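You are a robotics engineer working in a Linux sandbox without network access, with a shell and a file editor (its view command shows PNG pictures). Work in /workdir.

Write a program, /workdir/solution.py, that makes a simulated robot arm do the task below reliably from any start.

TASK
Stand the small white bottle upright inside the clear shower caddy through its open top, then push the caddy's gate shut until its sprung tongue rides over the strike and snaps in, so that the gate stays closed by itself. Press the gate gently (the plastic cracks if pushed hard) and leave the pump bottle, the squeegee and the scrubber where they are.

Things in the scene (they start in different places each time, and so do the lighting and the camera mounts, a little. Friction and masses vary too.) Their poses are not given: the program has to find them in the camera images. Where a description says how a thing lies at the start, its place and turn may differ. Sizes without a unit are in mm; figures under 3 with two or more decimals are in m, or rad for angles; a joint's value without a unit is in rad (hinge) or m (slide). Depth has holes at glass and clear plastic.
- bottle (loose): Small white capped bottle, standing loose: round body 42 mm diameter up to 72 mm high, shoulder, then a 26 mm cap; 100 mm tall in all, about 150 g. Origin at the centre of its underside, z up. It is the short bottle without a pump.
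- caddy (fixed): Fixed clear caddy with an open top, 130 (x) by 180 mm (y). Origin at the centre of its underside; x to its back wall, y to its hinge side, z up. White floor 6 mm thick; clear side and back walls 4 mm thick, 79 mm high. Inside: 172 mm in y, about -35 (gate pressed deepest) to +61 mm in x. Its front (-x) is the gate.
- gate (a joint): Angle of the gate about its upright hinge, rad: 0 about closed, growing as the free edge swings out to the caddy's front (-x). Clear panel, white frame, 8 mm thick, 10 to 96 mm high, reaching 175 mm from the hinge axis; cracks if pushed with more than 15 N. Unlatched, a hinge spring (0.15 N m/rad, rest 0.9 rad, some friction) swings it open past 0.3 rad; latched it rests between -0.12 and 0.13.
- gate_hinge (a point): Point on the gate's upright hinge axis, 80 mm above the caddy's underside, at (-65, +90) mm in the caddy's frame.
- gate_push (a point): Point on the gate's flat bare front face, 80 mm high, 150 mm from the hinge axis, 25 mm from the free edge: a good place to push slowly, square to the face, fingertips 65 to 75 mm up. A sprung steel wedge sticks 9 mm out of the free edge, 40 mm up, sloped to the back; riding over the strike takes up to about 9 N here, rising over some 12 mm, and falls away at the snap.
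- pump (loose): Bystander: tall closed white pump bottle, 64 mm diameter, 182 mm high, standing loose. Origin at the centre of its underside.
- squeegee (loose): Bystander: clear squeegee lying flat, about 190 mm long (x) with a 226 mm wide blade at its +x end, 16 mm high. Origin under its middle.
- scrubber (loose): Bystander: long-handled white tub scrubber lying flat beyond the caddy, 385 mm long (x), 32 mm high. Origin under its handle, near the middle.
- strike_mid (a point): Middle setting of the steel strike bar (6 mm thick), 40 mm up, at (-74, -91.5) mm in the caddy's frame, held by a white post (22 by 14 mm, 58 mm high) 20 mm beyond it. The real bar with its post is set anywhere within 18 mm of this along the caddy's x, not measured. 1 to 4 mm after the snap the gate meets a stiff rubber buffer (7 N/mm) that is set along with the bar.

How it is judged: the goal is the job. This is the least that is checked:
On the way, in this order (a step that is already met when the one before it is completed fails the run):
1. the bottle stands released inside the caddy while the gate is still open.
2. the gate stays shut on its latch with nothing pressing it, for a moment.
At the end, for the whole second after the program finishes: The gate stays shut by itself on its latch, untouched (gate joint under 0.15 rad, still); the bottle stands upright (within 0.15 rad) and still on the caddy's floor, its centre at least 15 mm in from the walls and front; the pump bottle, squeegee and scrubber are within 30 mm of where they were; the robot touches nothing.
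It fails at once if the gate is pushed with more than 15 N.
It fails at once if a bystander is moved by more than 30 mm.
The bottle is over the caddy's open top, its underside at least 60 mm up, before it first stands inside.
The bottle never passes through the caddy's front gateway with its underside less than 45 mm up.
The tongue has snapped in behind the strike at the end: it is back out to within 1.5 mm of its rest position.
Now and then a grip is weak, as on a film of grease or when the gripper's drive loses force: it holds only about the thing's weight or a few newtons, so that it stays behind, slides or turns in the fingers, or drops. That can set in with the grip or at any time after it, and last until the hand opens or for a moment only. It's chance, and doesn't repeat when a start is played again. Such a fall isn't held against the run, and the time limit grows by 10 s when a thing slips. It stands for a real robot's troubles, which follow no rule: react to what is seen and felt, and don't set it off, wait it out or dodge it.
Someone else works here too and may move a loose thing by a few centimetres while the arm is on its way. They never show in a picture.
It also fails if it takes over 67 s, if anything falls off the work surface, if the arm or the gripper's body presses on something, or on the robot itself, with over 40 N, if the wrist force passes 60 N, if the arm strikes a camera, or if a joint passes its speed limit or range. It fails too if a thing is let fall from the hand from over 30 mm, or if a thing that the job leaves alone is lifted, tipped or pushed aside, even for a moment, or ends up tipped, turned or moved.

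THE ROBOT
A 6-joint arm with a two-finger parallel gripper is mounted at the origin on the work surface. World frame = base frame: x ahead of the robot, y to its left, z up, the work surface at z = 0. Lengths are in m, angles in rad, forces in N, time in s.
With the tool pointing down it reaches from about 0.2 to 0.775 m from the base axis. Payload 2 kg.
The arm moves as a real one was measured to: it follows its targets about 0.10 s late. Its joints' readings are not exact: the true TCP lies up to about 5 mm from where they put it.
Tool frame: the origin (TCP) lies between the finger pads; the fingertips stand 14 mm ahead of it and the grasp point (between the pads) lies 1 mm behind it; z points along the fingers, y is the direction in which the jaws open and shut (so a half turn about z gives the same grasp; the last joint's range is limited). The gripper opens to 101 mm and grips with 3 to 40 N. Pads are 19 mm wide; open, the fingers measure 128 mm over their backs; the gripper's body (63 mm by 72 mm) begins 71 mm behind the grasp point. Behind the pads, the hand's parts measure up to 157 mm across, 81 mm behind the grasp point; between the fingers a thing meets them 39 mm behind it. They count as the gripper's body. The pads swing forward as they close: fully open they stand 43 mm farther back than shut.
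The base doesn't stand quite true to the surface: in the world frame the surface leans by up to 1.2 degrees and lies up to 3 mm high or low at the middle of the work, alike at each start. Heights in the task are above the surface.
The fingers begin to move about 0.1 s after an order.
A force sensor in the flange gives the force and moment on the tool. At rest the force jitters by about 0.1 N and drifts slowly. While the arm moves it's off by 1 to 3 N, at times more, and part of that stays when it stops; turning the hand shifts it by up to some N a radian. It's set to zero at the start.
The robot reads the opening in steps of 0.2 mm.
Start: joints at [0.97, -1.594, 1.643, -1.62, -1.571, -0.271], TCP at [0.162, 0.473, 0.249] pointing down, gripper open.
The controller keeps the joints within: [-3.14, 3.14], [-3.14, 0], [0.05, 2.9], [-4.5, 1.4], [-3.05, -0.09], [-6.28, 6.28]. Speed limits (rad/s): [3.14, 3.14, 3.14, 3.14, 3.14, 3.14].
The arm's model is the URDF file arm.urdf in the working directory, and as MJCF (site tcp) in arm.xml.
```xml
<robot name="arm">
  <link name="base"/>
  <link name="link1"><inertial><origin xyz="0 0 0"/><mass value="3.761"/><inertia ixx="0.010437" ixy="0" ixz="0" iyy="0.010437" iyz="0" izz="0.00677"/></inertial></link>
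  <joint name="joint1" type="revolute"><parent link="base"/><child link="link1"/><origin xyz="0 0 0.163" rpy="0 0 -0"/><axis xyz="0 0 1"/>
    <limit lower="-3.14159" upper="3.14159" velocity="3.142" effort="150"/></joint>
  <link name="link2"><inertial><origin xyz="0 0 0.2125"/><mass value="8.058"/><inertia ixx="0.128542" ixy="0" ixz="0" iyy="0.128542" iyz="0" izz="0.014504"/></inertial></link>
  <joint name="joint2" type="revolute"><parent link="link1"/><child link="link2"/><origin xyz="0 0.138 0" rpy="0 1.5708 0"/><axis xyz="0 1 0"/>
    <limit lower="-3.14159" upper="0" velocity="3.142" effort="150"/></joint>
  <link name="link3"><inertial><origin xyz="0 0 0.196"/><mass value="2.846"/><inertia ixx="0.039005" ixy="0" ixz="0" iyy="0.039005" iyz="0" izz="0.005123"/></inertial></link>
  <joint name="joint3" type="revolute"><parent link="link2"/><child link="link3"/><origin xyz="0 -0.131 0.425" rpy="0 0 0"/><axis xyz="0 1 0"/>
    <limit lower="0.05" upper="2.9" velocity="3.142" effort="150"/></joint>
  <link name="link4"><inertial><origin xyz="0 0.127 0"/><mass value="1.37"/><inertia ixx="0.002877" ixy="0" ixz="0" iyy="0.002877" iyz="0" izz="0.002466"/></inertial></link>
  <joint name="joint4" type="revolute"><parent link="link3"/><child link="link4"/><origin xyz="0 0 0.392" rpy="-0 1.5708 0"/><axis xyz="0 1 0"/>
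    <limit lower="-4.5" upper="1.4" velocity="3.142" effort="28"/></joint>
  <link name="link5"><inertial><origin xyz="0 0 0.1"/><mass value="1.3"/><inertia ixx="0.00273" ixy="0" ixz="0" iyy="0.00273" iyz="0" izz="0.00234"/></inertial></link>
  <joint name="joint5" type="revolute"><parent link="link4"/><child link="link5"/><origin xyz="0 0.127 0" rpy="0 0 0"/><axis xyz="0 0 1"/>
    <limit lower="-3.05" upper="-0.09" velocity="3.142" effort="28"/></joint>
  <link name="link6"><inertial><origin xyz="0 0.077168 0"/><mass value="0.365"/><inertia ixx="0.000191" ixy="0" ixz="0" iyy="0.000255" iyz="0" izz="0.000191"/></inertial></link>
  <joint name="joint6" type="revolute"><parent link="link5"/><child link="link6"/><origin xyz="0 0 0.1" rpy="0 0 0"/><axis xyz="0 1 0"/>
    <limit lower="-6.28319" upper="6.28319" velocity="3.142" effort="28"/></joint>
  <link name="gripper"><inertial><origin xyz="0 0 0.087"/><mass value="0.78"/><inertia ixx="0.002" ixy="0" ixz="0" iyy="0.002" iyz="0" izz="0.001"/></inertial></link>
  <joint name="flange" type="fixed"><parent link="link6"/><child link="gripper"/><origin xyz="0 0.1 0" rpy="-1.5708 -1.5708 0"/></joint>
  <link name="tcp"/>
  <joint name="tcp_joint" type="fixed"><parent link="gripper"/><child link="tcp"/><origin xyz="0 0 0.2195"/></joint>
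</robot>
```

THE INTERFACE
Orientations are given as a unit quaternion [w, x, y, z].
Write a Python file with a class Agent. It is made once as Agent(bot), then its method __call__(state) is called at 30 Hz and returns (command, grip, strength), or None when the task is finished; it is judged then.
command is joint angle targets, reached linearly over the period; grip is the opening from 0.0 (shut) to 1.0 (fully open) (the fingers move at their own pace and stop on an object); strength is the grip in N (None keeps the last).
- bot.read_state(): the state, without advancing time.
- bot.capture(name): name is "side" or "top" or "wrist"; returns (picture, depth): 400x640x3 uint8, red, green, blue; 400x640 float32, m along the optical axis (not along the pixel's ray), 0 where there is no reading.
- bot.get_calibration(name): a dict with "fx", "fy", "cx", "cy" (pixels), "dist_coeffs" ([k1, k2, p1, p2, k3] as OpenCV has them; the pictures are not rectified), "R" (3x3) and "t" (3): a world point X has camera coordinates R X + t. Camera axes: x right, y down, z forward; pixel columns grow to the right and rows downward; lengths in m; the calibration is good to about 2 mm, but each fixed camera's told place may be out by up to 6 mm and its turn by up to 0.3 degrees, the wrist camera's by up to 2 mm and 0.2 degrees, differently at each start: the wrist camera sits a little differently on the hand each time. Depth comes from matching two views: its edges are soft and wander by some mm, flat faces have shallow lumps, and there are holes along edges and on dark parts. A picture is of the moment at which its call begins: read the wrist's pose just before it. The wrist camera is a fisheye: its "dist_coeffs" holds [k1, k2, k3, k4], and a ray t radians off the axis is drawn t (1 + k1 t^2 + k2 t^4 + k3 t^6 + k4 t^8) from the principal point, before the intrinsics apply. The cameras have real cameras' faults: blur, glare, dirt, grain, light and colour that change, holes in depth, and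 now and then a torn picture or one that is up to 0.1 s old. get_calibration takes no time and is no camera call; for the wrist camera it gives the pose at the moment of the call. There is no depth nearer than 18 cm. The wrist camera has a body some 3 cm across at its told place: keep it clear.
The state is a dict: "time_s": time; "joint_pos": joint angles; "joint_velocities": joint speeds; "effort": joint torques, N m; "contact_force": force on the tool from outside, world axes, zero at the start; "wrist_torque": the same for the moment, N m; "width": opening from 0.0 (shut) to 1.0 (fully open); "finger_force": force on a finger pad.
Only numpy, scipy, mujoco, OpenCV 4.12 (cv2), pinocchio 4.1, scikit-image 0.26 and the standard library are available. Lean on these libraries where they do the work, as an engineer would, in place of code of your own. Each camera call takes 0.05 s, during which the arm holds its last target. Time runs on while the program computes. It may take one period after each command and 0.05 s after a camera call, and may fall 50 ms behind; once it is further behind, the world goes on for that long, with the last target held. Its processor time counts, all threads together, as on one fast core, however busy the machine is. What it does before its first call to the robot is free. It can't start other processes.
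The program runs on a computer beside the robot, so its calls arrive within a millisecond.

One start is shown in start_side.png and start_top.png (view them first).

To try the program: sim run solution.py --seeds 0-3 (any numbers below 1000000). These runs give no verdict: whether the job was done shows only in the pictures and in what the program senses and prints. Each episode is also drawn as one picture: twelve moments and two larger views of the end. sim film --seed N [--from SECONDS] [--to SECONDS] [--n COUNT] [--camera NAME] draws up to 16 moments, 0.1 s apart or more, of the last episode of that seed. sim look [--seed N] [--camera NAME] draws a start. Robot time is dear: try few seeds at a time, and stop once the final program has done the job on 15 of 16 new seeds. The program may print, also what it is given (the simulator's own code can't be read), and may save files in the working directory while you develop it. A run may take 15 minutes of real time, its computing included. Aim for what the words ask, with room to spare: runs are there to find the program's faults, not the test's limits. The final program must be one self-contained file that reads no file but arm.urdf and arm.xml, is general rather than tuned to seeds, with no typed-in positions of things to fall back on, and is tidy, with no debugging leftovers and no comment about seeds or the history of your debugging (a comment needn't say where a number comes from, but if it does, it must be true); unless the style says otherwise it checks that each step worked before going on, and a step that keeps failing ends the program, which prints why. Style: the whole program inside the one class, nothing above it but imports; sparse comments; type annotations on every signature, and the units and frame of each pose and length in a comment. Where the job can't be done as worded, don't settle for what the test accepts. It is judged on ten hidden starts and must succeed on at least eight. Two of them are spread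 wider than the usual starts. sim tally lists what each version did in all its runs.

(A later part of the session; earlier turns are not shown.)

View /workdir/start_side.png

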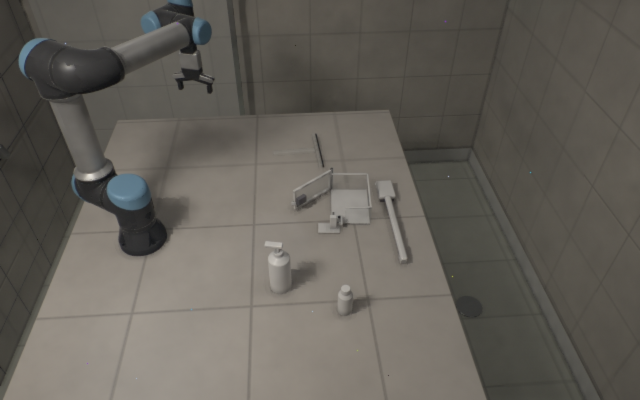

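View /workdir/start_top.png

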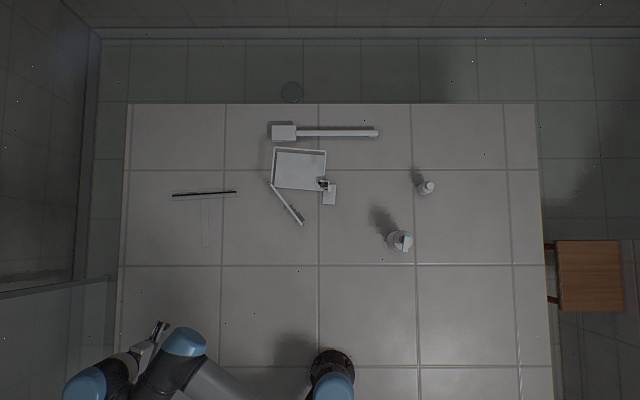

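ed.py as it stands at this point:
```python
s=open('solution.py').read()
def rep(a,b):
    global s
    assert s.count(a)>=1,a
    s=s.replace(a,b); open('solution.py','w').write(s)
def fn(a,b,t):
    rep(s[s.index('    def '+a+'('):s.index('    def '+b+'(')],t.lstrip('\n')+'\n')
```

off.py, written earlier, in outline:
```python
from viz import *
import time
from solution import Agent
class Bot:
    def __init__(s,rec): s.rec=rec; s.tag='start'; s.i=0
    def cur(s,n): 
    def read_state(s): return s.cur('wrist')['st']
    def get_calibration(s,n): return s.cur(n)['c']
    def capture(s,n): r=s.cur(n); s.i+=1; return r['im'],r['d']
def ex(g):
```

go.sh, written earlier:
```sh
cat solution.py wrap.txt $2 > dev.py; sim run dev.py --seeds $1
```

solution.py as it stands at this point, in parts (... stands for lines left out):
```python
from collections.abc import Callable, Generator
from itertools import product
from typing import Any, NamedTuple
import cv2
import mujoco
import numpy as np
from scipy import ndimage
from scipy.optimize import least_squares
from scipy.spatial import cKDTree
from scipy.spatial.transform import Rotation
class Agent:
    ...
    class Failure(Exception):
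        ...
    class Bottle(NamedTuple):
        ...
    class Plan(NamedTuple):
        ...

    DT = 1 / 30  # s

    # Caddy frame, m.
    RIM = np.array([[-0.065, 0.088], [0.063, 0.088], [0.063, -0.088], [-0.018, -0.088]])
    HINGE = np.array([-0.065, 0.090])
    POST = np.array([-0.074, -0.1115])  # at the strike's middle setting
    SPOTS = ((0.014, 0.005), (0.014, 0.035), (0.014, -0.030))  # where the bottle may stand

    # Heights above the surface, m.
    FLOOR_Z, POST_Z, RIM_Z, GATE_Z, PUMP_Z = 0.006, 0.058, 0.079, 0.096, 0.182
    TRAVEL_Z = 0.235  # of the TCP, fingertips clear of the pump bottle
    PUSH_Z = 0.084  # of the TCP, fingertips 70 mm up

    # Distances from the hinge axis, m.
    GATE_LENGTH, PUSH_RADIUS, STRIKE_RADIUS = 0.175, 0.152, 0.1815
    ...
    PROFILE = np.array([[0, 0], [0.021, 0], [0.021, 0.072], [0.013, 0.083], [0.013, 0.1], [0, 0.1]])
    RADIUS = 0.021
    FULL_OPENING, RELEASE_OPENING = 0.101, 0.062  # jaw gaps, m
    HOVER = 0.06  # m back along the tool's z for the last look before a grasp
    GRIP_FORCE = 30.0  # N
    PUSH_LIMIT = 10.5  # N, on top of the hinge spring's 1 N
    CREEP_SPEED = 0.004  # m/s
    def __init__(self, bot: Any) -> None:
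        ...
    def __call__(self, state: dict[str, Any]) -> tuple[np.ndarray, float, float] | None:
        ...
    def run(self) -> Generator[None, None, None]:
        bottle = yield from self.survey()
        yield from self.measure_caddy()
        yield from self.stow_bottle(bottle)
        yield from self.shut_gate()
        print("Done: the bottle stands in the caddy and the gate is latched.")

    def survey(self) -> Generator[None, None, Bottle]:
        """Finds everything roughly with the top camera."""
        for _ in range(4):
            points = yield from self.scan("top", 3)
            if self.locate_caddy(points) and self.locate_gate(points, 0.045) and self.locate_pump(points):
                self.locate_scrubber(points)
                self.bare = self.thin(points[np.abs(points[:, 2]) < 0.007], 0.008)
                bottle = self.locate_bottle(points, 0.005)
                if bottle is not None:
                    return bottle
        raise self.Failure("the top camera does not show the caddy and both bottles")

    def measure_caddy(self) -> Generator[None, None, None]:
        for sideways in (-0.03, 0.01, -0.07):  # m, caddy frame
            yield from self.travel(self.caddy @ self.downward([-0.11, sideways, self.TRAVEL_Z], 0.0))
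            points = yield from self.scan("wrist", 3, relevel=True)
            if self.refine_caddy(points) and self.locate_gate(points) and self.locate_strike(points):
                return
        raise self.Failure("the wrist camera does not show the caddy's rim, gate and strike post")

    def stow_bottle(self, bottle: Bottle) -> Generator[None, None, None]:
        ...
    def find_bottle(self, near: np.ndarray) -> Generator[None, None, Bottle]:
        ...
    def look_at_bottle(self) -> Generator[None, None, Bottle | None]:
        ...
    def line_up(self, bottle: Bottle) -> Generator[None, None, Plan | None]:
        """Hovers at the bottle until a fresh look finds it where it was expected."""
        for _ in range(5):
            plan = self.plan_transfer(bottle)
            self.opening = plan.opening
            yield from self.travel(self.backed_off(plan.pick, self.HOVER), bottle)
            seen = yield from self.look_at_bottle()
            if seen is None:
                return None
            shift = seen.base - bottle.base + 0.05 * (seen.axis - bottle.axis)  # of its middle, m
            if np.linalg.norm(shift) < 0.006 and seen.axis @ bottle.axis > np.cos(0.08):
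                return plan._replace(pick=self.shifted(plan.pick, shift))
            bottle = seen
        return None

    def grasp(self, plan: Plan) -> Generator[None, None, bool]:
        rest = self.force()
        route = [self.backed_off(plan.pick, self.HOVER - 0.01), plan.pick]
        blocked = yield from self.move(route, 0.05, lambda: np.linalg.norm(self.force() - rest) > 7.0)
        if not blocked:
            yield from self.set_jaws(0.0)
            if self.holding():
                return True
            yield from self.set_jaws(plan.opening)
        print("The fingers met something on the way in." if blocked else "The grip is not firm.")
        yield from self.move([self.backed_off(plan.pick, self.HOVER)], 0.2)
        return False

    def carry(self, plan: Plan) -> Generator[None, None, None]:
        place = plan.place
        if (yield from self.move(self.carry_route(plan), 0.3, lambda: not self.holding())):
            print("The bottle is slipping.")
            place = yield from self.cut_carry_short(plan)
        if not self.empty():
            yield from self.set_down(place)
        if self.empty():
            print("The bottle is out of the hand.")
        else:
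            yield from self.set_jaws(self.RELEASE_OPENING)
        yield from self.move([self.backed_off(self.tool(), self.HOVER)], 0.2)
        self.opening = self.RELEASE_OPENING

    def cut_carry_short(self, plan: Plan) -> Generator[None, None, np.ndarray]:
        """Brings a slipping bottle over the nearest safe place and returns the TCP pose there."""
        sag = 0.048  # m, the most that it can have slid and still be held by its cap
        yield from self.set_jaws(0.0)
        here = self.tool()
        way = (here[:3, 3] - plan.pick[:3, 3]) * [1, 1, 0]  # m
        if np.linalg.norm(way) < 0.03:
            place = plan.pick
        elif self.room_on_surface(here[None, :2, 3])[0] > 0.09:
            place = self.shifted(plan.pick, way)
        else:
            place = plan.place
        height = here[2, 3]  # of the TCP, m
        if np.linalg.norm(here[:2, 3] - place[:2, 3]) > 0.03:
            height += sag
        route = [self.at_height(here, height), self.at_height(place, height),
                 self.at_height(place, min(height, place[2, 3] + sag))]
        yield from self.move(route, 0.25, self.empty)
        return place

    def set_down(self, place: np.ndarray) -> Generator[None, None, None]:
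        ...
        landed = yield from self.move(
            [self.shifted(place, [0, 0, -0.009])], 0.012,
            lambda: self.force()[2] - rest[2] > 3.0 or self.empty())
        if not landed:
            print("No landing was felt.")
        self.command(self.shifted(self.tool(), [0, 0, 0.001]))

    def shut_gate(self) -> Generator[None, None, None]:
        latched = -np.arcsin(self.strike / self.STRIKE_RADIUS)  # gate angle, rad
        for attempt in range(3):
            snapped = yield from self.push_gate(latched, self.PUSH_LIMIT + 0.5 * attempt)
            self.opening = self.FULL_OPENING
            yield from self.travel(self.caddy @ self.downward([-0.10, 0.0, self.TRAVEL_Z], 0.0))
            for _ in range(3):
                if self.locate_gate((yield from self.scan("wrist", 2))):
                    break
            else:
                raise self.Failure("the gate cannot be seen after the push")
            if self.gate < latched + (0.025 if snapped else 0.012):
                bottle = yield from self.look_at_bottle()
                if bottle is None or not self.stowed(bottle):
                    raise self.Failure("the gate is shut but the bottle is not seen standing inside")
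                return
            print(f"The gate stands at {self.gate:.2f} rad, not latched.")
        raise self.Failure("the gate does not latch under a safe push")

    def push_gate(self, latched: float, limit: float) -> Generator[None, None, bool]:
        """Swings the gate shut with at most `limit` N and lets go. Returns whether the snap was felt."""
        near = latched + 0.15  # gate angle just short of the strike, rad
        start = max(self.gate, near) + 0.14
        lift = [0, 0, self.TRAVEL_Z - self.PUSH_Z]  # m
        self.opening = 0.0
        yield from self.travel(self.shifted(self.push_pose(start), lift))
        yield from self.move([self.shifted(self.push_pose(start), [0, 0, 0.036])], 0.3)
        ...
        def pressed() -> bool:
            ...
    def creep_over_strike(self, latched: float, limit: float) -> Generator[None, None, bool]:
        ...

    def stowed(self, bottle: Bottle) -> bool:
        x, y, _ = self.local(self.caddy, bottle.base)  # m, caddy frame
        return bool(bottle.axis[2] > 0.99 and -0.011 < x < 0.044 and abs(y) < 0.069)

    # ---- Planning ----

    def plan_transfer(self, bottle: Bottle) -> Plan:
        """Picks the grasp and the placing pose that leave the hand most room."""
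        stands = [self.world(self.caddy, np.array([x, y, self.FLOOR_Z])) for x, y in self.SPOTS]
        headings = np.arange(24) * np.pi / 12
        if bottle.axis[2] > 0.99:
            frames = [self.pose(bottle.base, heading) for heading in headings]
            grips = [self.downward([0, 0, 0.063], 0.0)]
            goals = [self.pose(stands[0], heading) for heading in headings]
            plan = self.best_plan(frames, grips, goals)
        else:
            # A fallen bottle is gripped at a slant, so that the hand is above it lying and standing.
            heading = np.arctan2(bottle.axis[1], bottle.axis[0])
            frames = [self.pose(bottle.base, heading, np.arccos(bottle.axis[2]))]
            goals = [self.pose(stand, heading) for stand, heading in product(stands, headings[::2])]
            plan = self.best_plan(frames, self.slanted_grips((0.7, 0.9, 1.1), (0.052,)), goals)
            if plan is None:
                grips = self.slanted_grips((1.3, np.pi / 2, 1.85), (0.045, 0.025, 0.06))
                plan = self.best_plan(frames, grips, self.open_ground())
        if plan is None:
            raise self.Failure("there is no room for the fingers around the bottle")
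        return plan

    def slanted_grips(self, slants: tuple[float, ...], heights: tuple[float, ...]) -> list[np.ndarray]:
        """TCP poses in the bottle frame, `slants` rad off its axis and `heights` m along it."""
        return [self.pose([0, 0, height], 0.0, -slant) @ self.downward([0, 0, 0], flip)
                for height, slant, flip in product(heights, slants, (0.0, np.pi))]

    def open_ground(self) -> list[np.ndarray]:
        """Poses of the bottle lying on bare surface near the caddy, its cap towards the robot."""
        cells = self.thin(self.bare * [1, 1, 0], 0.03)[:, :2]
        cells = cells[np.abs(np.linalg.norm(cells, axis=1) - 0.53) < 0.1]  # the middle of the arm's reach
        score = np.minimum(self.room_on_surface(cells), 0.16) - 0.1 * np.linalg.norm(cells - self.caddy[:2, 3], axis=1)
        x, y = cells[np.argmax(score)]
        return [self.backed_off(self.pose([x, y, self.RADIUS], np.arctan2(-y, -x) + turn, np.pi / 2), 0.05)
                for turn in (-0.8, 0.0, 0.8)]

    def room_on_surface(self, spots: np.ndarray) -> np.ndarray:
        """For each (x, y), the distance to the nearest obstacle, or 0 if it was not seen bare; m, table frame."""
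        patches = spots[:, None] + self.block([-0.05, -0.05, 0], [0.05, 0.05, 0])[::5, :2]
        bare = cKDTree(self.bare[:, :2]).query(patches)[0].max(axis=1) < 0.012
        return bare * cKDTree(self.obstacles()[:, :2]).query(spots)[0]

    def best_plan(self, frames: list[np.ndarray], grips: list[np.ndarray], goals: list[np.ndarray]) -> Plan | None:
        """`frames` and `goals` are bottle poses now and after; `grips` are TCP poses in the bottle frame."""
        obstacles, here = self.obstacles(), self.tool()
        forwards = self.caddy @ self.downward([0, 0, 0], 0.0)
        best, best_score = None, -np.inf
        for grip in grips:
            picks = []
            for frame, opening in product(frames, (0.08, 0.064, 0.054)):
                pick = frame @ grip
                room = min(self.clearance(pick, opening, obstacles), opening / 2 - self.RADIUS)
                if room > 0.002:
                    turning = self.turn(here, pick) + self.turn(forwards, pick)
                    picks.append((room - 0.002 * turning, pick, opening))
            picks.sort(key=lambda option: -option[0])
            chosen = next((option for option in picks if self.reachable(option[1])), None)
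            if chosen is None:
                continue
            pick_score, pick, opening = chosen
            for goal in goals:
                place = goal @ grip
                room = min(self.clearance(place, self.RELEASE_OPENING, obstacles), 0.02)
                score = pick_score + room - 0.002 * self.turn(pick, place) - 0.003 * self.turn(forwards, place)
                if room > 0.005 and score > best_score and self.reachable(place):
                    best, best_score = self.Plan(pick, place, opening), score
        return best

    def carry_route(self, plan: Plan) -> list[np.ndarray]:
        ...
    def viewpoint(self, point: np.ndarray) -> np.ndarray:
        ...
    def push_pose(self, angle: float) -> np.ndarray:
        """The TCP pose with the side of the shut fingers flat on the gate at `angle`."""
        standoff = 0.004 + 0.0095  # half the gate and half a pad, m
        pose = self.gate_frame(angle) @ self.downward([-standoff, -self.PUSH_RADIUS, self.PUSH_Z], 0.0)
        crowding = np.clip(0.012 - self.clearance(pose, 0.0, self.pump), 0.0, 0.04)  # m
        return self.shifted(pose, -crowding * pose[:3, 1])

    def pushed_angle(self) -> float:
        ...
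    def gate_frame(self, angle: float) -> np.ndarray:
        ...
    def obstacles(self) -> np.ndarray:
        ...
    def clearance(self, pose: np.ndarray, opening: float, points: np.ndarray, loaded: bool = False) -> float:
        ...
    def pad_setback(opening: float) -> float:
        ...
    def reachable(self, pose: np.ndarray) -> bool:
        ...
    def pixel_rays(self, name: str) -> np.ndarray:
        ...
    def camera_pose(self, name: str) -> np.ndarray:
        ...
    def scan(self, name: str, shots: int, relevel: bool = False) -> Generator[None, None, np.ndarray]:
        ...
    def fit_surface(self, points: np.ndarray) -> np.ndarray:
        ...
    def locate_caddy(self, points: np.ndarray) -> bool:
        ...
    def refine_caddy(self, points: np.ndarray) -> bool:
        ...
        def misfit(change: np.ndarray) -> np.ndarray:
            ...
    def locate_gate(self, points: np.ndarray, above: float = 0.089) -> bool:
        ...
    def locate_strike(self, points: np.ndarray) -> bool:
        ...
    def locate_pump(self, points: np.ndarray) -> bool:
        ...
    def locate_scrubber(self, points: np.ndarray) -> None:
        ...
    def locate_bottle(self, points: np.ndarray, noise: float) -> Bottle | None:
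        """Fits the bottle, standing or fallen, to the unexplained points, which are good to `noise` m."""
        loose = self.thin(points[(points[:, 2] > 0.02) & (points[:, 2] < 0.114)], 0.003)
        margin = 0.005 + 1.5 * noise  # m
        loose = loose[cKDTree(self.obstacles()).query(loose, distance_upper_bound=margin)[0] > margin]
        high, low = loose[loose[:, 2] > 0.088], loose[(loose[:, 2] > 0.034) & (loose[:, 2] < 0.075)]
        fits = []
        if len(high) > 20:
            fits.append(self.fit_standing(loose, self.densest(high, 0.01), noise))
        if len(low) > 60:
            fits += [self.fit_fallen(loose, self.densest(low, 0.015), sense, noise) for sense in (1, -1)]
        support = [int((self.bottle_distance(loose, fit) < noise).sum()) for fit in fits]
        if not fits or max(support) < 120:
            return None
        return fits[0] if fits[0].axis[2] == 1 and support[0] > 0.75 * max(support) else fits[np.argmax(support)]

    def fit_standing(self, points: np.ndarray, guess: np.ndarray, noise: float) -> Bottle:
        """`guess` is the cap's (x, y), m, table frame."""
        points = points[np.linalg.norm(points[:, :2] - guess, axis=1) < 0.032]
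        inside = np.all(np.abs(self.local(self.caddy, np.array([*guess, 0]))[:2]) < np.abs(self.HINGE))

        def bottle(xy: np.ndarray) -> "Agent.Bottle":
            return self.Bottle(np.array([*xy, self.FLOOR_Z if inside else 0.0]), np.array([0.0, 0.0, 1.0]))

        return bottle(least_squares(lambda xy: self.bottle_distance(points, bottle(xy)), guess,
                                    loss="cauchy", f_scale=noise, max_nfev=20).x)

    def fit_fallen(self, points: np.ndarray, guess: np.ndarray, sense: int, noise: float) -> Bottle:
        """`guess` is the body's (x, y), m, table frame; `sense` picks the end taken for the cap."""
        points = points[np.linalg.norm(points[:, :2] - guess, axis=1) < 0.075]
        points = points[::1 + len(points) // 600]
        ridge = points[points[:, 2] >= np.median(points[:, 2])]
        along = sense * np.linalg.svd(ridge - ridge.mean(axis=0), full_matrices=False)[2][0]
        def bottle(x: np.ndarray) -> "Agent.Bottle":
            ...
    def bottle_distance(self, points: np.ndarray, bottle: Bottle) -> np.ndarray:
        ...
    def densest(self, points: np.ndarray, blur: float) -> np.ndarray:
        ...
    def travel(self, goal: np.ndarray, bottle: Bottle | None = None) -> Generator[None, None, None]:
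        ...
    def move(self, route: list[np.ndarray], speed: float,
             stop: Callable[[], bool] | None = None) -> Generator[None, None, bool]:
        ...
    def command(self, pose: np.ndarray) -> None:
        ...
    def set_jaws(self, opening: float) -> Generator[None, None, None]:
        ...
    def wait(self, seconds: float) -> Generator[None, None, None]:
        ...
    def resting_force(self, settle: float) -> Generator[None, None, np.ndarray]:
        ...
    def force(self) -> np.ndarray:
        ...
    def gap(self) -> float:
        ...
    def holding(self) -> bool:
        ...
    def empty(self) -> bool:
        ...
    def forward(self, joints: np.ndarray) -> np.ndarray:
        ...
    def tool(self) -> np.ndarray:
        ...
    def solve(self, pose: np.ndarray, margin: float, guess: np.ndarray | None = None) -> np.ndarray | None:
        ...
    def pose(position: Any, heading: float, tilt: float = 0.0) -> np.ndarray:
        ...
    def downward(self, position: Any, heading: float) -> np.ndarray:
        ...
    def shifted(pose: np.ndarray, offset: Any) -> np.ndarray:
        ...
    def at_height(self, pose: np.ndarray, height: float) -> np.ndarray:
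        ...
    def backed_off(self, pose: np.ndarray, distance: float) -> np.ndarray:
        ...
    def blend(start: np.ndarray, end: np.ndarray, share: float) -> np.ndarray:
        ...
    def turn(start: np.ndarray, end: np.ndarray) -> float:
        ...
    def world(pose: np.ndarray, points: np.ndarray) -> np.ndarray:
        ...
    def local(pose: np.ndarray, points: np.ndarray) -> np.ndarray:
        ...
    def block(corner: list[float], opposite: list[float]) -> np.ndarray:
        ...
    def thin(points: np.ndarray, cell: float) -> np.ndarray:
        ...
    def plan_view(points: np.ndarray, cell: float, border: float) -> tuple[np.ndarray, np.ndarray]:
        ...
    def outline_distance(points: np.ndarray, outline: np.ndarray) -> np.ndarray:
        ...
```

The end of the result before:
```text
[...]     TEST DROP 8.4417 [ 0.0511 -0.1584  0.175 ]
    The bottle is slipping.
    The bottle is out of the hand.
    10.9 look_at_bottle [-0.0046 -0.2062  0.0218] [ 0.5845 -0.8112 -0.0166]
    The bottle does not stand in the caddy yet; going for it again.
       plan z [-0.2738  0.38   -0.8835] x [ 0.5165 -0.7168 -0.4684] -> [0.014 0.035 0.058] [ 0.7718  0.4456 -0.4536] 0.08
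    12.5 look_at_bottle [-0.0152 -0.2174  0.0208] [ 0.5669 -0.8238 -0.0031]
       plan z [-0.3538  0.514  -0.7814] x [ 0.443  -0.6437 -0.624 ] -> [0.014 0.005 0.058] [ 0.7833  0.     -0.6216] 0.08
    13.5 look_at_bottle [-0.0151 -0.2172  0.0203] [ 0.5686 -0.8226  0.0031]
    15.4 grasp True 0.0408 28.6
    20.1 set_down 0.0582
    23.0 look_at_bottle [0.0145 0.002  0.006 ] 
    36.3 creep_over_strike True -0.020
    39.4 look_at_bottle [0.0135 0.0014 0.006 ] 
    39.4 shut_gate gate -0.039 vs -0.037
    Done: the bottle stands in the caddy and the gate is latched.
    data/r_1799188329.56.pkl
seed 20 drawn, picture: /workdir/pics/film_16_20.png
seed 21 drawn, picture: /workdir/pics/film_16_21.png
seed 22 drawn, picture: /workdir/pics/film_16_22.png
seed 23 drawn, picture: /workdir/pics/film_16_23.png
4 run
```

```bash
cd /workdir; python3 - <<'E'
from ed import *
rep('''            frames = [self.pose(bottle.base, heading, np.arccos(bottle.axis[2]))]
''','''            frame = self.pose(bottle.base, heading, np.arccos(bottle.axis[2]))
            frames = [frame @ self.pose([0, 0, 0], lean) for lean in (0.0, -0.15, 0.15)]
''')
rep('''        if plan is None:
            raise self.Failure("there is no room for the fingers around the bottle")
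''','')
rep("def plan_transfer(self, bottle: Bottle) -> Plan:","def plan_transfer(self, bottle: Bottle) -> Plan | None:")
rep('''            plan = self.plan_transfer(bottle)
''','''            plan = self.plan_transfer(bottle)
            if plan is None:
                yield from self.roll_clear(bottle)
                return None
''')
rep('''    def grasp(''','''    def roll_clear(self, bottle: Bottle) -> Generator[None, None, None]:
        """Rolls a fallen bottle under the shut fingertips, away from whatever it lies against."""
        if abs(bottle.axis[2]) > 0.5:
            raise self.Failure("there is no room for the fingers around the bottle")
        obstacles = self.obstacles()
        middle = bottle.base + 0.036 * bottle.axis  # of the body, m
        heading = np.arctan2(bottle.axis[1], bottle.axis[0])
        across = self.pose([0, 0, 0], heading)[:3, 1]
        away = max(across, -across, key=lambda side: cKDTree(obstacles).query(middle + 0.02 * side)[0])
        top = middle + [0, 0, self.RADIUS + 0.014]  # of the TCP with the fingertips on the body, m
        options = [self.downward(top, heading + quarter * np.pi / 2) for quarter in range(4)]
        options = [pose for pose in options if self.clearance(pose, 0.0, obstacles) > 0.005 and self.reachable(pose)]
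        if not options:
            raise self.Failure("the fallen bottle cannot be reached")
        touch = min(options, key=lambda pose: self.turn(self.tool(), pose))
        self.opening = 0.0
        yield from self.travel(self.backed_off(touch, 0.012))
        rest = yield from self.lower_to_touch(touch)
        pose = self.tool()
        for _ in range(50):
            load = self.force() - rest
            if np.linalg.norm(load) > 20.0:
                break
            velocity = 0.028 * away + [0, 0, 0.0005 * (load[2] - 4.0)]  # m/s, pressing with 4 N
            pose = self.shifted(pose, velocity * self.DT)
            self.command(pose)
            yield

    def grasp(''')
fn('set_down','shut_gate','''
    def lower_to_touch(self, pose: np.ndarray,
                       abort: Callable[[], bool] | None = None) -> Generator[None, None, np.ndarray]:
        """Lowers slowly through the TCP `pose` until something bears. Returns the force before, N."""
        rest = yield from self.resting_force(0.2)
        yield from self.move([self.shifted(pose, [0, 0, -0.009])], 0.012,
                             lambda: self.force()[2] - rest[2] > 3.0 or (abort is not None and abort()))
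        self.command(self.shifted(self.tool(), [0, 0, 0.001]))  # takes back the lag's overrun
        return rest
''')
rep("self.set_down(place)","self.lower_to_touch(place, self.empty)")
rep('''            fits += [self.fit_fallen(loose, self.densest(low, 0.015), sense, noise) for sense in (1, -1)]
''','''            fits += self.fit_fallen(loose, self.densest(low, 0.015), noise)
''')
fn('fit_fallen','bottle_distance','''
    def fit_fallen(self, points: np.ndarray, guess: np.ndarray, noise: float) -> list[Bottle]:
        """Fits begun lying either way round and leaning; `guess` is the body's (x, y), m, table frame."""
        points = points[np.linalg.norm(points[:, :2] - guess, axis=1) < 0.075]
        if len(points) < 60:
            return []
        points = points[::1 + len(points) // 600]
        ridge = points[points[:, 2] >= np.median(points[:, 2])]
        along = np.linalg.svd(ridge - ridge.mean(axis=0), full_matrices=False)[2][0]
        lying, leaning = np.array([*guess, np.median(ridge[:, 2]) - 0.019]), np.array([*guess, 0.045])
        summit = points[np.argsort(points[:, 2])[-20:]].mean(axis=0)

        def bottle(x: np.ndarray) -> "Agent.Bottle":
            axis = np.array([np.cos(x[3]) * np.cos(x[4]), np.sin(x[3]) * np.cos(x[4]), np.sin(x[4])])
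            return self.Bottle(x[:3] - 0.04 * axis, axis)

        starts = [[*centre, np.arctan2(y, x), np.arctan2(z, np.hypot(x, y))]
                  for centre, (x, y, z) in ((lying, along), (lying, -along), (leaning, summit - leaning))]
        return [bottle(least_squares(lambda x: self.bottle_distance(points, bottle(x)), start, loss="cauchy",
                                     f_scale=noise, x_scale=[1, 1, 1, 25, 25], max_nfev=25).x) for start in starts]
''')
# floor clearance for leaning grips
rep('''self.pose([0, 0, height], 0.0, -slant) @ self.downward([0, 0, 0], flip)''','''self.pose([0, 0, height], 0.0, -slant) @ self.downward([0, 0, 0.001], flip)''')
rep("picks.append((room - 0.002 * turning, pick, opening))","picks.append((room - 0.002 * turning - 0.02 * abs(pick[2, 1]), pick, opening))")
E
sed -i "s/_w('set_down'/_w('roll_clear',lambda s,r:'');_w('lower_to_touch'/" wrap.txt; sed -i "s/'set_down'/'lower_to_touch','roll_clear','cut_carry_short'/" tr.py
sed -i 's/integers(18,42)/integers(28,36)/' drop.txt
sh go.sh 21-22 drop.txt; sh go.sh 3-4 drop.txt
```

```text
seed 21: ran (12.17 s, 0.67 s of it while the program computed)
  peaks (forces smoothed over 0.04 s; joint_speed as a share of its limit): {'wrist_N': 7.28, 'joint_speed': 0.36}
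  printed:
    2.9 measure_caddy [ 0.6052 -0.0259] -0.22 gate 0.76 strike 0.0048 pump [ 0.0801 -0.2373]
    4.1 look_at_bottle [-0.1008 -0.1872  0.    ] 
    5.2 look_at_bottle [-0.0996 -0.186   0.    ] 
    7.2 grasp True 0.0406 27.2
    TEST DROP 8.225 [-0.0133 -0.0421  0.1752]
    The bottle is slipping.
    The bottle is out of the hand.
    10.7 look_at_bottle [ 0.0203 -0.018   0.0267] [0.4919 0.8706 0.0002]
    The bottle does not stand in the caddy yet; going for it again.
    Traceback (most recent call last):
      File "/workdir/dev.py", line 889, in __call__
        try: r=super().__call__(st)
               ~~~~~~~~~~~~~~~~^^^^
      File "/workdir/dev.py", line 83, in __call__
        next(self.steps)
        ~~~~^^^^^^^^^^^^
      File "/workdir/dev.py", line 96, in run
        yield from self.stow_bottle(bottle)
      File "/workdir/dev.py", line 123, in stow_bottle
        plan = yield from self.line_up(bottle)
               ^^^^^^^^^^^^^^^^^^^^^^^^^^^^^^^
      File "/workdir/dev.py", line 157, in line_up
        plan = self.plan_transfer(bottle)
      File "/workdir/dev.py", line 913, in _p
        if b.axis[2]<1: print('   plan z',p.pick[:3,2],'x',p.pick[:3,0],'->',s.local(s.caddy,p.place[:3,3]),p.place[:3,2],p.opening)
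                                          ^^^^^^
    AttributeError: 'NoneType' object has no attribute 'pick'
    
    data/r_1799188380.63.pkl
seed 22: ran (12.18 s, 0.45 s of it while the program computed)
  peaks (forces smoothed over 0.04 s; joint_speed as a share of its limit): {'wrist_N': 6.09, 'joint_speed': 0.4}
  printed:
    2.9 measure_caddy [ 0.6676 -0.0145] 0.04 gate 0.95 strike -0.0006 pump [-0.2545 -0.221 ]
    4.1 look_at_bottle [-0.0831 -0.2552  0.    ] 
    5.3 look_at_bottle [-0.082  -0.2549  0.    ] 
    7.2 grasp True 0.0406 29.3
    TEST DROP 8.35 [-0.02   -0.0882  0.175 ]
    The bottle is slipping.
    The bottle is out of the hand.
    10.8 look_at_bottle [ 0.0249 -0.0223  0.0266] [ 0.1747  0.9846 -0.0024]
    The bottle does not stand in the caddy yet; going for it again.
    Traceback (most recent call last):
      File "/workdir/dev.py", line 889, in __call__
        try: r=super().__call__(st)
               ~~~~~~~~~~~~~~~~^^^^
      File "/workdir/dev.py", line 83, in __call__
        next(self.steps)
        ~~~~^^^^^^^^^^^^
      File "/workdir/dev.py", line 96, in run
        yield from self.stow_bottle(bottle)
      File "/workdir/dev.py", line 123, in stow_bottle
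        plan = yield from self.line_up(bottle)
               ^^^^^^^^^^^^^^^^^^^^^^^^^^^^^^^
      File "/workdir/dev.py", line 157, in line_up
        plan = self.plan_transfer(bottle)
      File "/workdir/dev.py", line 913, in _p
        if b.axis[2]<1: print('   plan z',p.pick[:3,2],'x',p.pick[:3,0],'->',s.local(s.caddy,p.place[:3,3]),p.place[:3,2],p.opening)
                                          ^^^^^^
    AttributeError: 'NoneType' object has no attribute 'pick'
    
    data/r_1799188379.60.pkl
seed 21 drawn, picture: /workdir/pics/film_18_21.png
seed 22 drawn, picture: /workdir/pics/film_18_22.png
2 run
seed 3: ran (51.38 s, 0.95 s of it while the program computed)
  peaks (forces smoothed over 0.04 s; joint_speed as a share of its limit): {'wrist_N': 8.36, 'joint_speed': 0.63}; upsets: ['bottle was moved 25 mm at 2.5 s']
  printed:
    3.2 measure_caddy [ 0.6327 -0.039 ] 0.00 gate 1.05 strike -0.0144 pump [-0.2035 -0.1514]
    4.3 look_at_bottle [-0.0049 -0.1332  0.    ] 
    5.8 look_at_bottle [-0.005  -0.1325  0.    ] 
    7.8 grasp True 0.0406 29.4
    TEST DROP 8.7833 [ 0.0058 -0.0548  0.175 ]
    The bottle is slipping.
    The bottle is out of the hand.
    11.2 look_at_bottle [-0.1186 -0.0428  0.0207] [ 0.1738  0.9848 -0.0002]
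    The bottle does not stand in the caddy yet; going for it again.
       plan z [-0.1472  0.0258 -0.9888] x [-0.1738 -0.9848  0.0002] -> [-0.0665  0.2404  0.022 ] [ 0. -0. -1.] 0.08
    13.2 look_at_bottle [-0.1189 -0.0432  0.0203] [ 0.1736  0.9848 -0.0009]
    15.2 grasp True 0.0408 26.9
    19.9 lower_to_touch 0.0210
    22.6 look_at_bottle [-0.0427  0.2322  0.0209] [-0.909   0.4167 -0.005 ]
    The bottle does not stand in the caddy yet; going for it again.
       plan z [ 0.6982 -0.32   -0.6404] x [-0.5822  0.2668 -0.768 ] -> [0.0134 0.005  0.0588] [ 0.6442  0.     -0.7648] 0.08
    25.1 look_at_bottle [-0.0437  0.2327  0.0204] [-0.9034  0.4288  0.0002]
    27.1 grasp True 0.0408 30.2
    32.1 lower_to_touch 0.0626
    34.8 look_at_bottle [0.0114 0.0031 0.006 ] 
    46.9 creep_over_strike True -0.010
    50.0 look_at_bottle [0.0125 0.0027 0.006 ] 
    50.0 shut_gate gate 0.077 vs 0.079
    Done: the bottle stands in the caddy and the gate is latched.
    data/r_1799188433.24.pkl
seed 4: ran (52.0 s, 1.03 s of it while the program computed)
  peaks (forces smoothed over 0.04 s; joint_speed as a share of its limit): {'wrist_N': 10.14, 'joint_speed': 0.64}
  printed:
    3.2 measure_caddy [ 0.7046 -0.0378] -0.22 gate 0.87 strike 0.0040 pump [-0.013  -0.2988]
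    4.4 look_at_bottle [-0.1495 -0.172   0.    ] 
    5.7 look_at_bottle [-0.1491 -0.1711  0.    ] 
    7.6 grasp True 0.0408 28.9
    TEST DROP 8.525 [-0.0618 -0.0777  0.1753]
    The bottle is slipping.
    The bottle is out of the hand.
    11.0 look_at_bottle [-0.0201 -0.0114  0.0266] [ 0.5303  0.8478 -0.0003]
    The bottle does not stand in the caddy yet; going for it again.
       plan z [ 0.2678  0.1572 -0.9506] x [-0.4749 -0.8369 -0.2722] -> [-0.157   0.2093  0.022 ] [-0.2485  0.1191 -0.9613] 0.08
    13.2 look_at_bottle [-0.0216 -0.0101  0.0266] [0.5344 0.8453 0.0015]
    15.1 grasp True 0.0410 28.1
    20.0 lower_to_touch 0.0218
    22.7 look_at_bottle [-0.1337  0.1995  0.0206] [-0.8975  0.4411 -0.0001]
    The bottle does not stand in the caddy yet; going for it again.
       plan z [ 0.6865 -0.3374 -0.6441] x [-0.5781  0.2841 -0.7649] -> [0.0134 0.0049 0.0588] [ 0.6442  0.     -0.7648] 0.08
    25.3 look_at_bottle [-0.1321  0.2002  0.0209] [-0.8988  0.4383 -0.0041]
    27.2 grasp True 0.0408 30.3
    32.4 lower_to_touch 0.0622
    35.1 look_at_bottle [0.0109 0.0018 0.006 ] 
    47.5 creep_over_strike True -0.019
    50.6 look_at_bottle [0.0111 0.002  0.006 ] 
    50.6 shut_gate gate -0.030 vs -0.022
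    Done: the bottle stands in the caddy and the gate is latched.
    data/r_1799188435.22.pkl
seed 3 drawn, picture: /workdir/pics/film_20_3.png
seed 4 drawn, picture: /workdir/pics/film_20_4.png
2 run
```

```bash
cd /workdir; python3 - <<'E'
from ed import *
fn('room_on_surface','best_plan','''
    def room_on_surface(self, spots: np.ndarray) -> np.ndarray:
        """The radius of bare surface around each (x, y); m, table frame. Clear things show as gaps in it."""
        cell = 0.006  # m
        counts, corner = self.plan_view(self.bare[:, :2], cell, 0.02)
        covered = corner + cell * np.argwhere(ndimage.binary_opening(counts == 0, np.ones((2, 2))))
        return cKDTree(np.vstack([covered, self.obstacles()[:, :2]])).query(spots)[0]
''')
rep("self.bare = self.thin(points[np.abs(points[:, 2]) < 0.007], 0.008)","self.bare = points[np.abs(points[:, 2]) < 0.012]")
E
wc solution.py; grep -o "    def [a-z_]*" solution.py | sort | uniq -d
sed -i 's/if b.axis\[2\]<1: print/if p and b.axis[2]<1: print/' wrap.txt
cat > off2.py <<'E'
from off import *
o=[]
for f in sorted(glob.glob('data/r_*'))[3:13]:
    rec,log,x=pickle.load(open(f,'rb'))
    w=dict([r for r in rec if r['n']=='wrist'][0]); R=rec[:3]+[w]
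    for r in R: r['tag']='start'
    a=Agent(Bot(R)); a.joints=rec[0]['st']['joint_pos']; b=ex(a.survey()); d=np.linalg.inv(x['caddy'])@a.caddy; print(d[:2,3],d[1,0].round(3),round(a.gate-x['gate'],2),len(a.scrubber),b.axis)
    g=np.stack(np.meshgrid(np.arange(.95,.15,-.002),np.arange(.6,-.6,-.002),indexing='ij'),-1)
    m=(np.clip(a.room_on_surface(g.reshape(-1,2))/.16,0,1)**.5*255).astype('u1').reshape(g.shape[:2]); p=a.open_ground()[1][:2,3]
    cv2.circle(m,(int((.6-p[1])/.002),int((.95-p[0])/.002)),6,0,2); o.append(m)
cv2.imwrite('m.png',np.vstack([np.hstack(o[k:k+3]) for k in (0,3,6)]))
E
python3 off2.py; sh go.sh 21-22 drop.txt
```

View /workdir/m.png

```text
  877  5437 47194 solution.py
    def bottle
[-0.0027  0.0088] -0.022 -0.04 1114 [0. 0. 1.]
[0.007  0.0093] 0.011 0.01 1119 [0. 0. 1.]
[-0.0015  0.008 ] -0.011 -0.05 1112 [0. 0. 1.]
[0.0024 0.009 ] -0.018 -0.0 1168 [0. 0. 1.]
[0.0027 0.0093] 0.022 0.01 1070 [0. 0. 1.]
[0.0037 0.0057] 0.039 0.02 1131 [0. 0. 1.]
[0.0065 0.0114] 0.019 0.0 1161 [0. 0. 1.]
[-0.0011  0.0006] -0.028 -0.03 1126 [0. 0. 1.]
[0.0041 0.0044] 0.037 0.01 1124 [0. 0. 1.]
[0.0033 0.0039] 0.011 -0.01 1132 [0. 0. 1.]
seed 21: ran (37.29 s, 0.66 s of it while the program computed)
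  peaks (forces smoothed over 0.04 s; joint_speed as a share of its limit): {'wrist_N': 7.67, 'joint_speed': 0.63}
  printed:
    2.7 measure_caddy [ 0.6051 -0.0258] -0.22 gate 0.76 strike 0.0053 pump [ 0.0808 -0.2371]
    3.9 look_at_bottle [-0.0998 -0.1874  0.    ] 
    5.1 look_at_bottle [-0.099  -0.1863  0.    ] 
    7.0 grasp True 0.0406 27.2
    TEST DROP 8.1333 [-0.0032 -0.0252  0.1748]
    The bottle is slipping.
    The bottle is out of the hand.
    10.6 look_at_bottle [-0.0006  0.0172  0.0192] [0.417  0.5781 0.7014]
    The bottle does not stand in the caddy yet; going for it again.
       plan z [-0.0546 -0.0757 -0.9956] x [ 0.5825  0.8074 -0.0933] -> [0.0134 0.0049 0.0588] [ 0.6442  0.     -0.7648] 0.054
    12.2 look_at_bottle [-0.0003  0.0193  0.0195] [0.4107 0.5885 0.6964]
    14.0 grasp True 0.0408 29.2
    18.1 lower_to_touch 0.0594
    20.7 look_at_bottle [0.0133 0.002  0.006 ] 
    32.7 creep_over_strike True -0.018
    35.8 look_at_bottle [0.0131 0.0014 0.006 ] 
    35.8 shut_gate gate -0.032 vs -0.029
    Done: the bottle stands in the caddy and the gate is latched.
    data/r_1799188513.79.pkl
seed 22: ran (62.7 s, 1.03 s of it while the program computed)
  peaks (forces smoothed over 0.04 s; joint_speed as a share of its limit): {'wrist_N': 12.44, 'joint_speed': 0.64}
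  printed:
    2.9 measure_caddy [ 0.6675 -0.0146] 0.04 gate 0.95 strike -0.0004 pump [-0.2543 -0.2211]
    4.2 look_at_bottle [-0.0828 -0.2553  0.    ] 
    5.4 look_at_bottle [-0.0817 -0.2549  0.    ] 
    7.4 grasp True 0.0406 29.3
    TEST DROP 8.4917 [-0.0198 -0.088   0.175 ]
    The bottle is slipping.
    The bottle is out of the hand.
    10.9 look_at_bottle [ 0.025  -0.0292  0.0264] [0.1959 0.9806 0.0026]
    The bottle does not stand in the caddy yet; going for it again.
    13.5 lower_to_touch 0.0608
    15.2 roll_clear 
    16.5 look_at_bottle [ 0.0082 -0.0257  0.026 ] [0.1892 0.9819 0.0055]
    The bottle does not stand in the caddy yet; going for it again.
    19.0 lower_to_touch 0.0610
    20.6 roll_clear 
    22.0 look_at_bottle [-0.0076 -0.0221  0.0264] [ 0.1838  0.983  -0.0032]
    The bottle does not stand in the caddy yet; going for it again.
       plan z [ 0.1913  0.2415 -0.9514] x [-0.1364 -0.9533 -0.2694] -> [-0.1882  0.1883  0.022 ] [-0.2512  0.1134 -0.9613] 0.064
    24.1 look_at_bottle [-0.0084 -0.0201  0.0262] [ 0.1882  0.9821 -0.0022]
    25.9 grasp True 0.0410 27.9
    30.5 lower_to_touch 0.0214
    33.3 look_at_bottle [-0.1683  0.1726  0.021 ] [-0.9058  0.4236 -0.0129]
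    The bottle does not stand in the caddy yet; going for it again.
       plan z [ 0.7003 -0.3275 -0.6343] x [-0.5746  0.2687 -0.7731] -> [0.0134 0.005  0.0588] [ 0.6442  0.     -0.7648] 0.08
    35.8 look_at_bottle [-0.1679  0.1741  0.0201] [-0.9065  0.4221  0.0023]
    37.8 grasp True 0.0408 29.7
    43.1 lower_to_touch 0.0606
    45.8 look_at_bottle [0.0135 0.0023 0.006 ] 
    58.1 creep_over_strike True -0.018
    61.3 look_at_bottle [0.0135 0.0024 0.006 ] 
    61.3 shut_gate gate -0.003 vs 0.002
    Done: the bottle stands in the caddy and the gate is latched.
    data/r_1799188533.21.pkl
seed 21 drawn, picture: /workdir/pics/film_22_21.png
seed 22 drawn, picture: /workdir/pics/film_22_22.png
2 run
```

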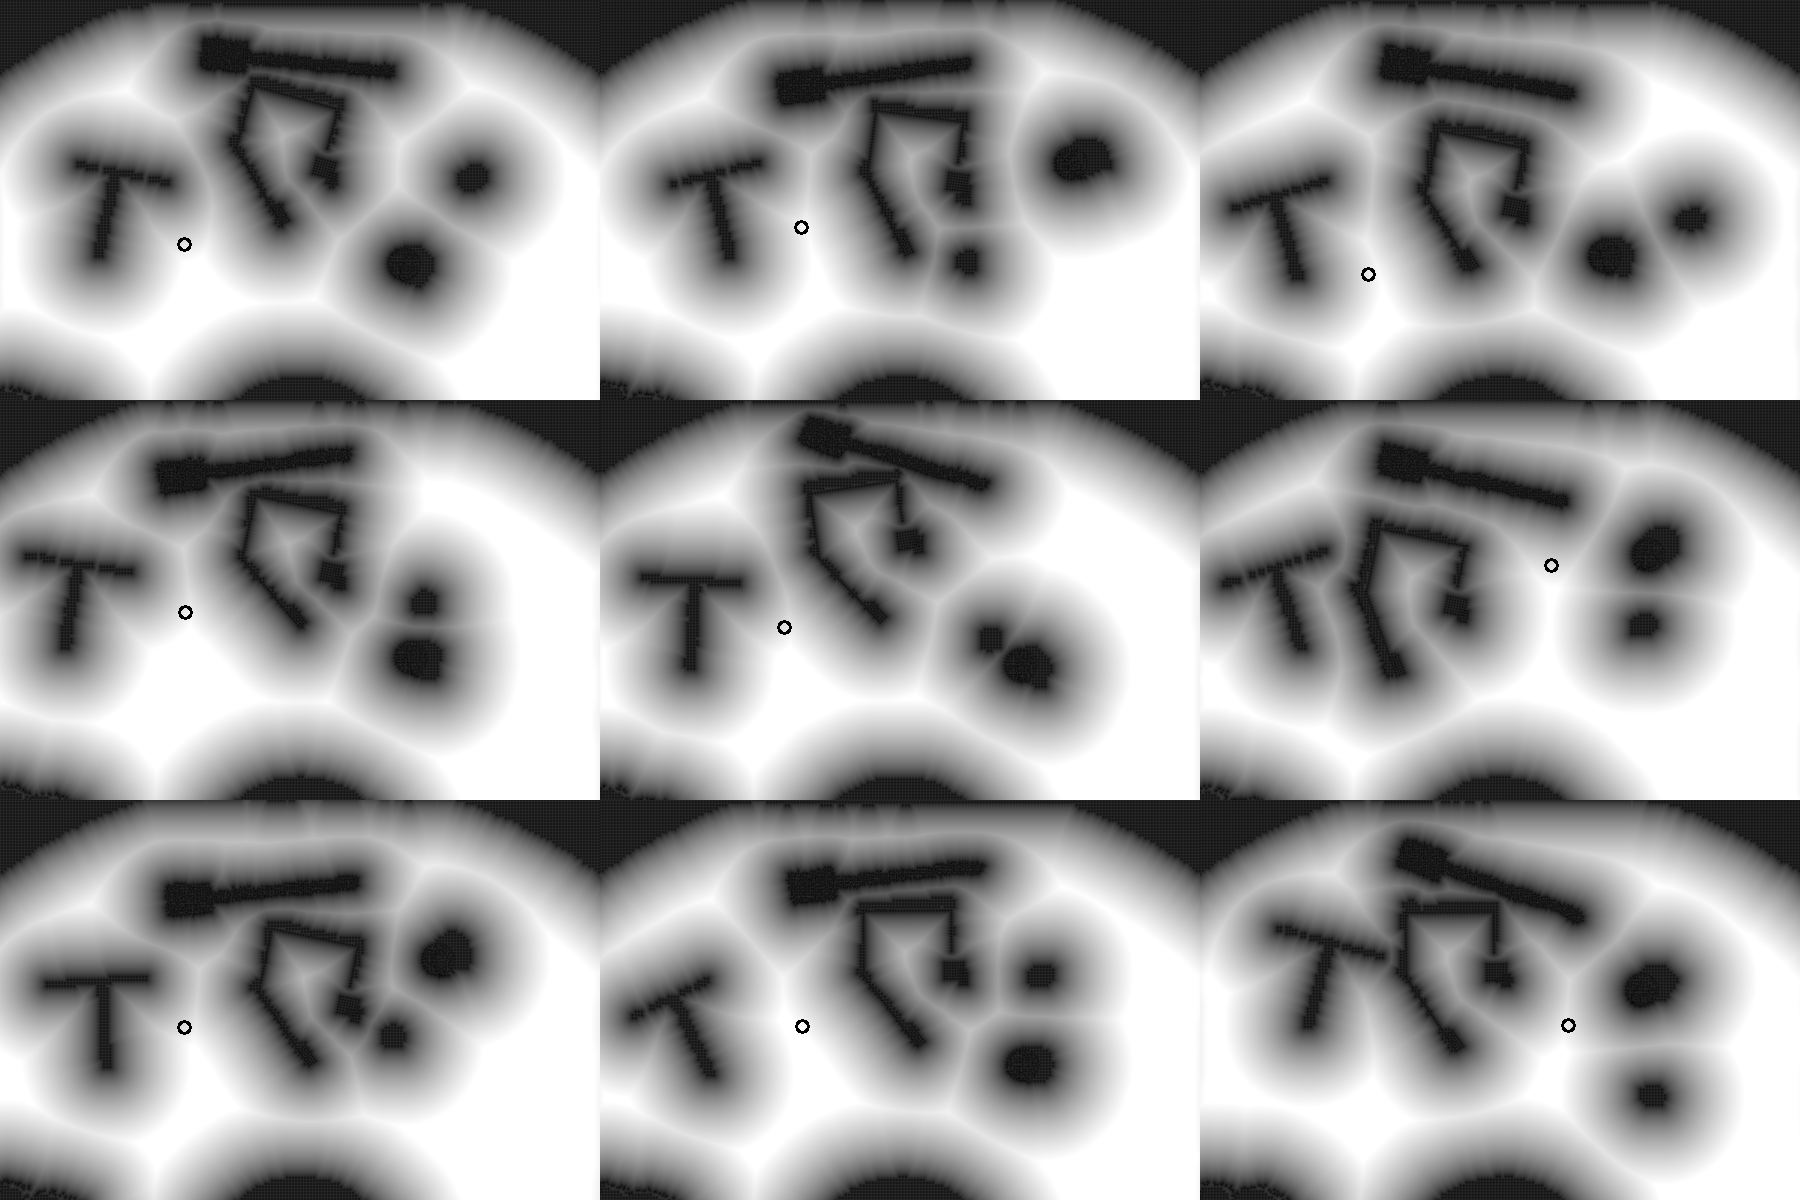

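```bash
cd /workdir; python3 - <<'E'
from ed import *
fn('shut_gate','push_gate','''
    def shut_gate(self) -> Generator[None, None, None]:
        latched = -np.arcsin(self.strike / self.STRIKE_RADIUS)  # gate angle, rad
        yield from self.look_at_gate()
        for attempt in range(3):
            snapped = yield from self.push_gate(latched, self.PUSH_LIMIT + 0.5 * attempt)
            yield from self.look_at_gate()
            if self.gate < latched + (0.025 if snapped else 0.012):
                return
            print(f"The gate stands at {self.gate:.2f} rad, not latched.")
        raise self.Failure("the gate does not latch under a safe push")

    def look_at_gate(self) -> Generator[None, None, None]:
        self.opening = self.FULL_OPENING
        for x, y in self.LOOKOUTS:
            yield from self.travel(self.caddy @ self.downward([x, y, self.TRAVEL_Z], 0.0))
            points = yield from self.scan("wrist", 2)
            self.locate_pump(points)
            if self.locate_gate(points):
                return
        raise self.Failure("the wrist camera does not show the gate")
''')
rep('''        yield from self.shut_gate()
''','''        yield from self.shut_gate()
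        bottle = yield from self.look_at_bottle()
        if bottle is None or not self.stowed(bottle):
            raise self.Failure("the gate is shut but the bottle is not seen standing inside")
''')
rep('''        for sideways in (-0.03, 0.01, -0.07):  # m, caddy frame
            yield from self.travel(self.caddy @ self.downward([-0.11, sideways,''','''        for x, y in self.LOOKOUTS:
            yield from self.travel(self.caddy @ self.downward([x, y,''')
rep('''  # where the bottle may stand
''','''  # where the bottle may stand
    LOOKOUTS = ((-0.11, -0.02), (-0.13, 0.02), (-0.09, -0.06))  # of the TCP, to see rim, gate and post
''')
rep('''        crowding = np.clip(0.012 - self.clearance(pose, 0.0, self.pump), 0.0, 0.04)  # m
        return self.shifted(pose, -crowding * pose[:3, 1])
''','''        for _ in range(3):  # slides towards the hinge where the pump bottle crowds the hand
            pose = self.shifted(pose, min(self.clearance(pose, 0.0, self.pump) - 0.014, 0.0) * pose[:3, 1])
        return pose
''')
rep("grips = [self.downward([0, 0, 0.063], 0.0)]","grips = [self.downward([0, 0, 0.063], 0.0), *self.slanted_grips((0.35,), (0.06,))]")
rep("picks.append((room - 0.002 * turning - 0.02 * abs(pick[2, 1]), pick, opening))",
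"""awkward = abs(pick[2, 1]) + (0.4 if grip[2, 2] > -0.99 else 0.0)  # jaws off level; any slant
                    picks.append((room - 0.002 * turning - 0.02 * awkward, pick, opening))""")
E
cat > off3.py <<'E'
from off import *
from scipy.spatial import cKDTree
rng=np.random.default_rng(0); res=[]
for f in sorted(glob.glob('data/r_*'))[:13]:
    rec,log,x=pickle.load(open(f,'rb')); W=[r for r in rec if r['n']=='wrist']
    for r in rec: r['tag']='x'
    for r in rec[:3]+W[:3]: r['tag']='start'
    for r in W[3:5]: r['tag']='b'
    bot=Bot(rec); a=Agent(bot); a.joints=rec[0]['st']['joint_pos']; ex(a.survey())
    a.joints=W[0]['st']['joint_pos']; P=ex(a.scan('wrist',3,True)); a.refine_caddy(P); a.locate_gate(P)
    bot.tag='b'; a.joints=W[3]['st']['joint_pos']; P=ex(a.scan('wrist',2)); ok=a.locate_pump(P); b=a.locate_bottle(P,.0025)
    T=P[P[:,2]>.16]; H=a.pump[a.pump[:,2]>.155]; p=a.plan_transfer(b)
    if len(T): print(ok,'head r',np.percentile(np.linalg.norm(T[:,:2]-a.pump[0,:2],axis=1),98).round(3),'model r',np.linalg.norm(H[:,:2]-a.pump[0,:2],axis=1).max().round(3),'miss',np.percentile(cKDTree(H[:,:2]).query(T[:,:2])[0],97).round(4),end=' ')
    print('room',round(a.clearance(p.pick,p.opening,a.obstacles()),4),p.pick[2,2].round(2))
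    for k in range(12):
        an=rng.uniform(0,6.28); d=rng.uniform(.068,.1); b=a.Bottle(np.r_[a.pump[0,:2]+d*np.array([np.cos(an),np.sin(an)]),0],np.array([0,0,1.]))
        t=time.process_time(); p=a.plan_transfer(b); t=time.process_time()-t
        if p is None: res.append((d,-1,-1,0,t)); continue
        O=a.obstacles(); up=min(a.clearance(a.shifted(p.pick,[0,0,z]),.042,O) for z in np.arange(0,.15,.01)); dn=min(a.clearance(a.backed_off(p.pick,z),p.opening,O) for z in np.arange(0,.15,.01))
        res.append((d,dn,up,p.pick[2,2],t))
r=np.array(res); print(r[np.argsort(r[:,1:3].min(1))][:12],r[:,4].max())
E
OMP_NUM_THREADS=1 python3 off3.py
```

```text
room 0.0194 -1.0
room 0.03 -1.0
True head r 0.037 model r 0.034 miss 0.009 room 0.03 -1.0
room 0.03 -1.0
room 0.03 -1.0
True head r 0.029 model r 0.036 miss 0.0047 room 0.03 -1.0
True head r 0.032 model r 0.035 miss 0.0052 room 0.03 -1.0
True head r 0.034 model r 0.035 miss 0.0052 room 0.0131 -1.0
room 0.0209 -1.0
room 0.0221 -1.0
room 0.03 -1.0
room 0.03 -1.0
room 0.03 -1.0
[[ 0.0701 -1.     -1.      0.      0.1649]
 [ 0.0701  0.0021  0.0021 -1.      0.1413]
 [ 0.0703  0.0024  0.0024 -1.      0.226 ]
 [ 0.0721  0.0041  0.0041 -1.      0.1862]
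 [ 0.0759  0.0076  0.0076 -1.      0.1265]
 [ 0.0794  0.0106  0.0106 -1.      0.1765]
 [ 0.0792  0.0112  0.0112 -1.      0.0639]
 [ 0.0814  0.0114  0.0114 -1.      0.0937]
 [ 0.0797  0.0115  0.0115 -1.      0.0682]
 [ 0.0798  0.0119  0.0119 -1.      0.0943]
 [ 0.0815  0.0124  0.0124 -1.      0.0675]
 [ 0.0806  0.0127  0.0127 -1.      0.0775]] 0.22598961799999984
```

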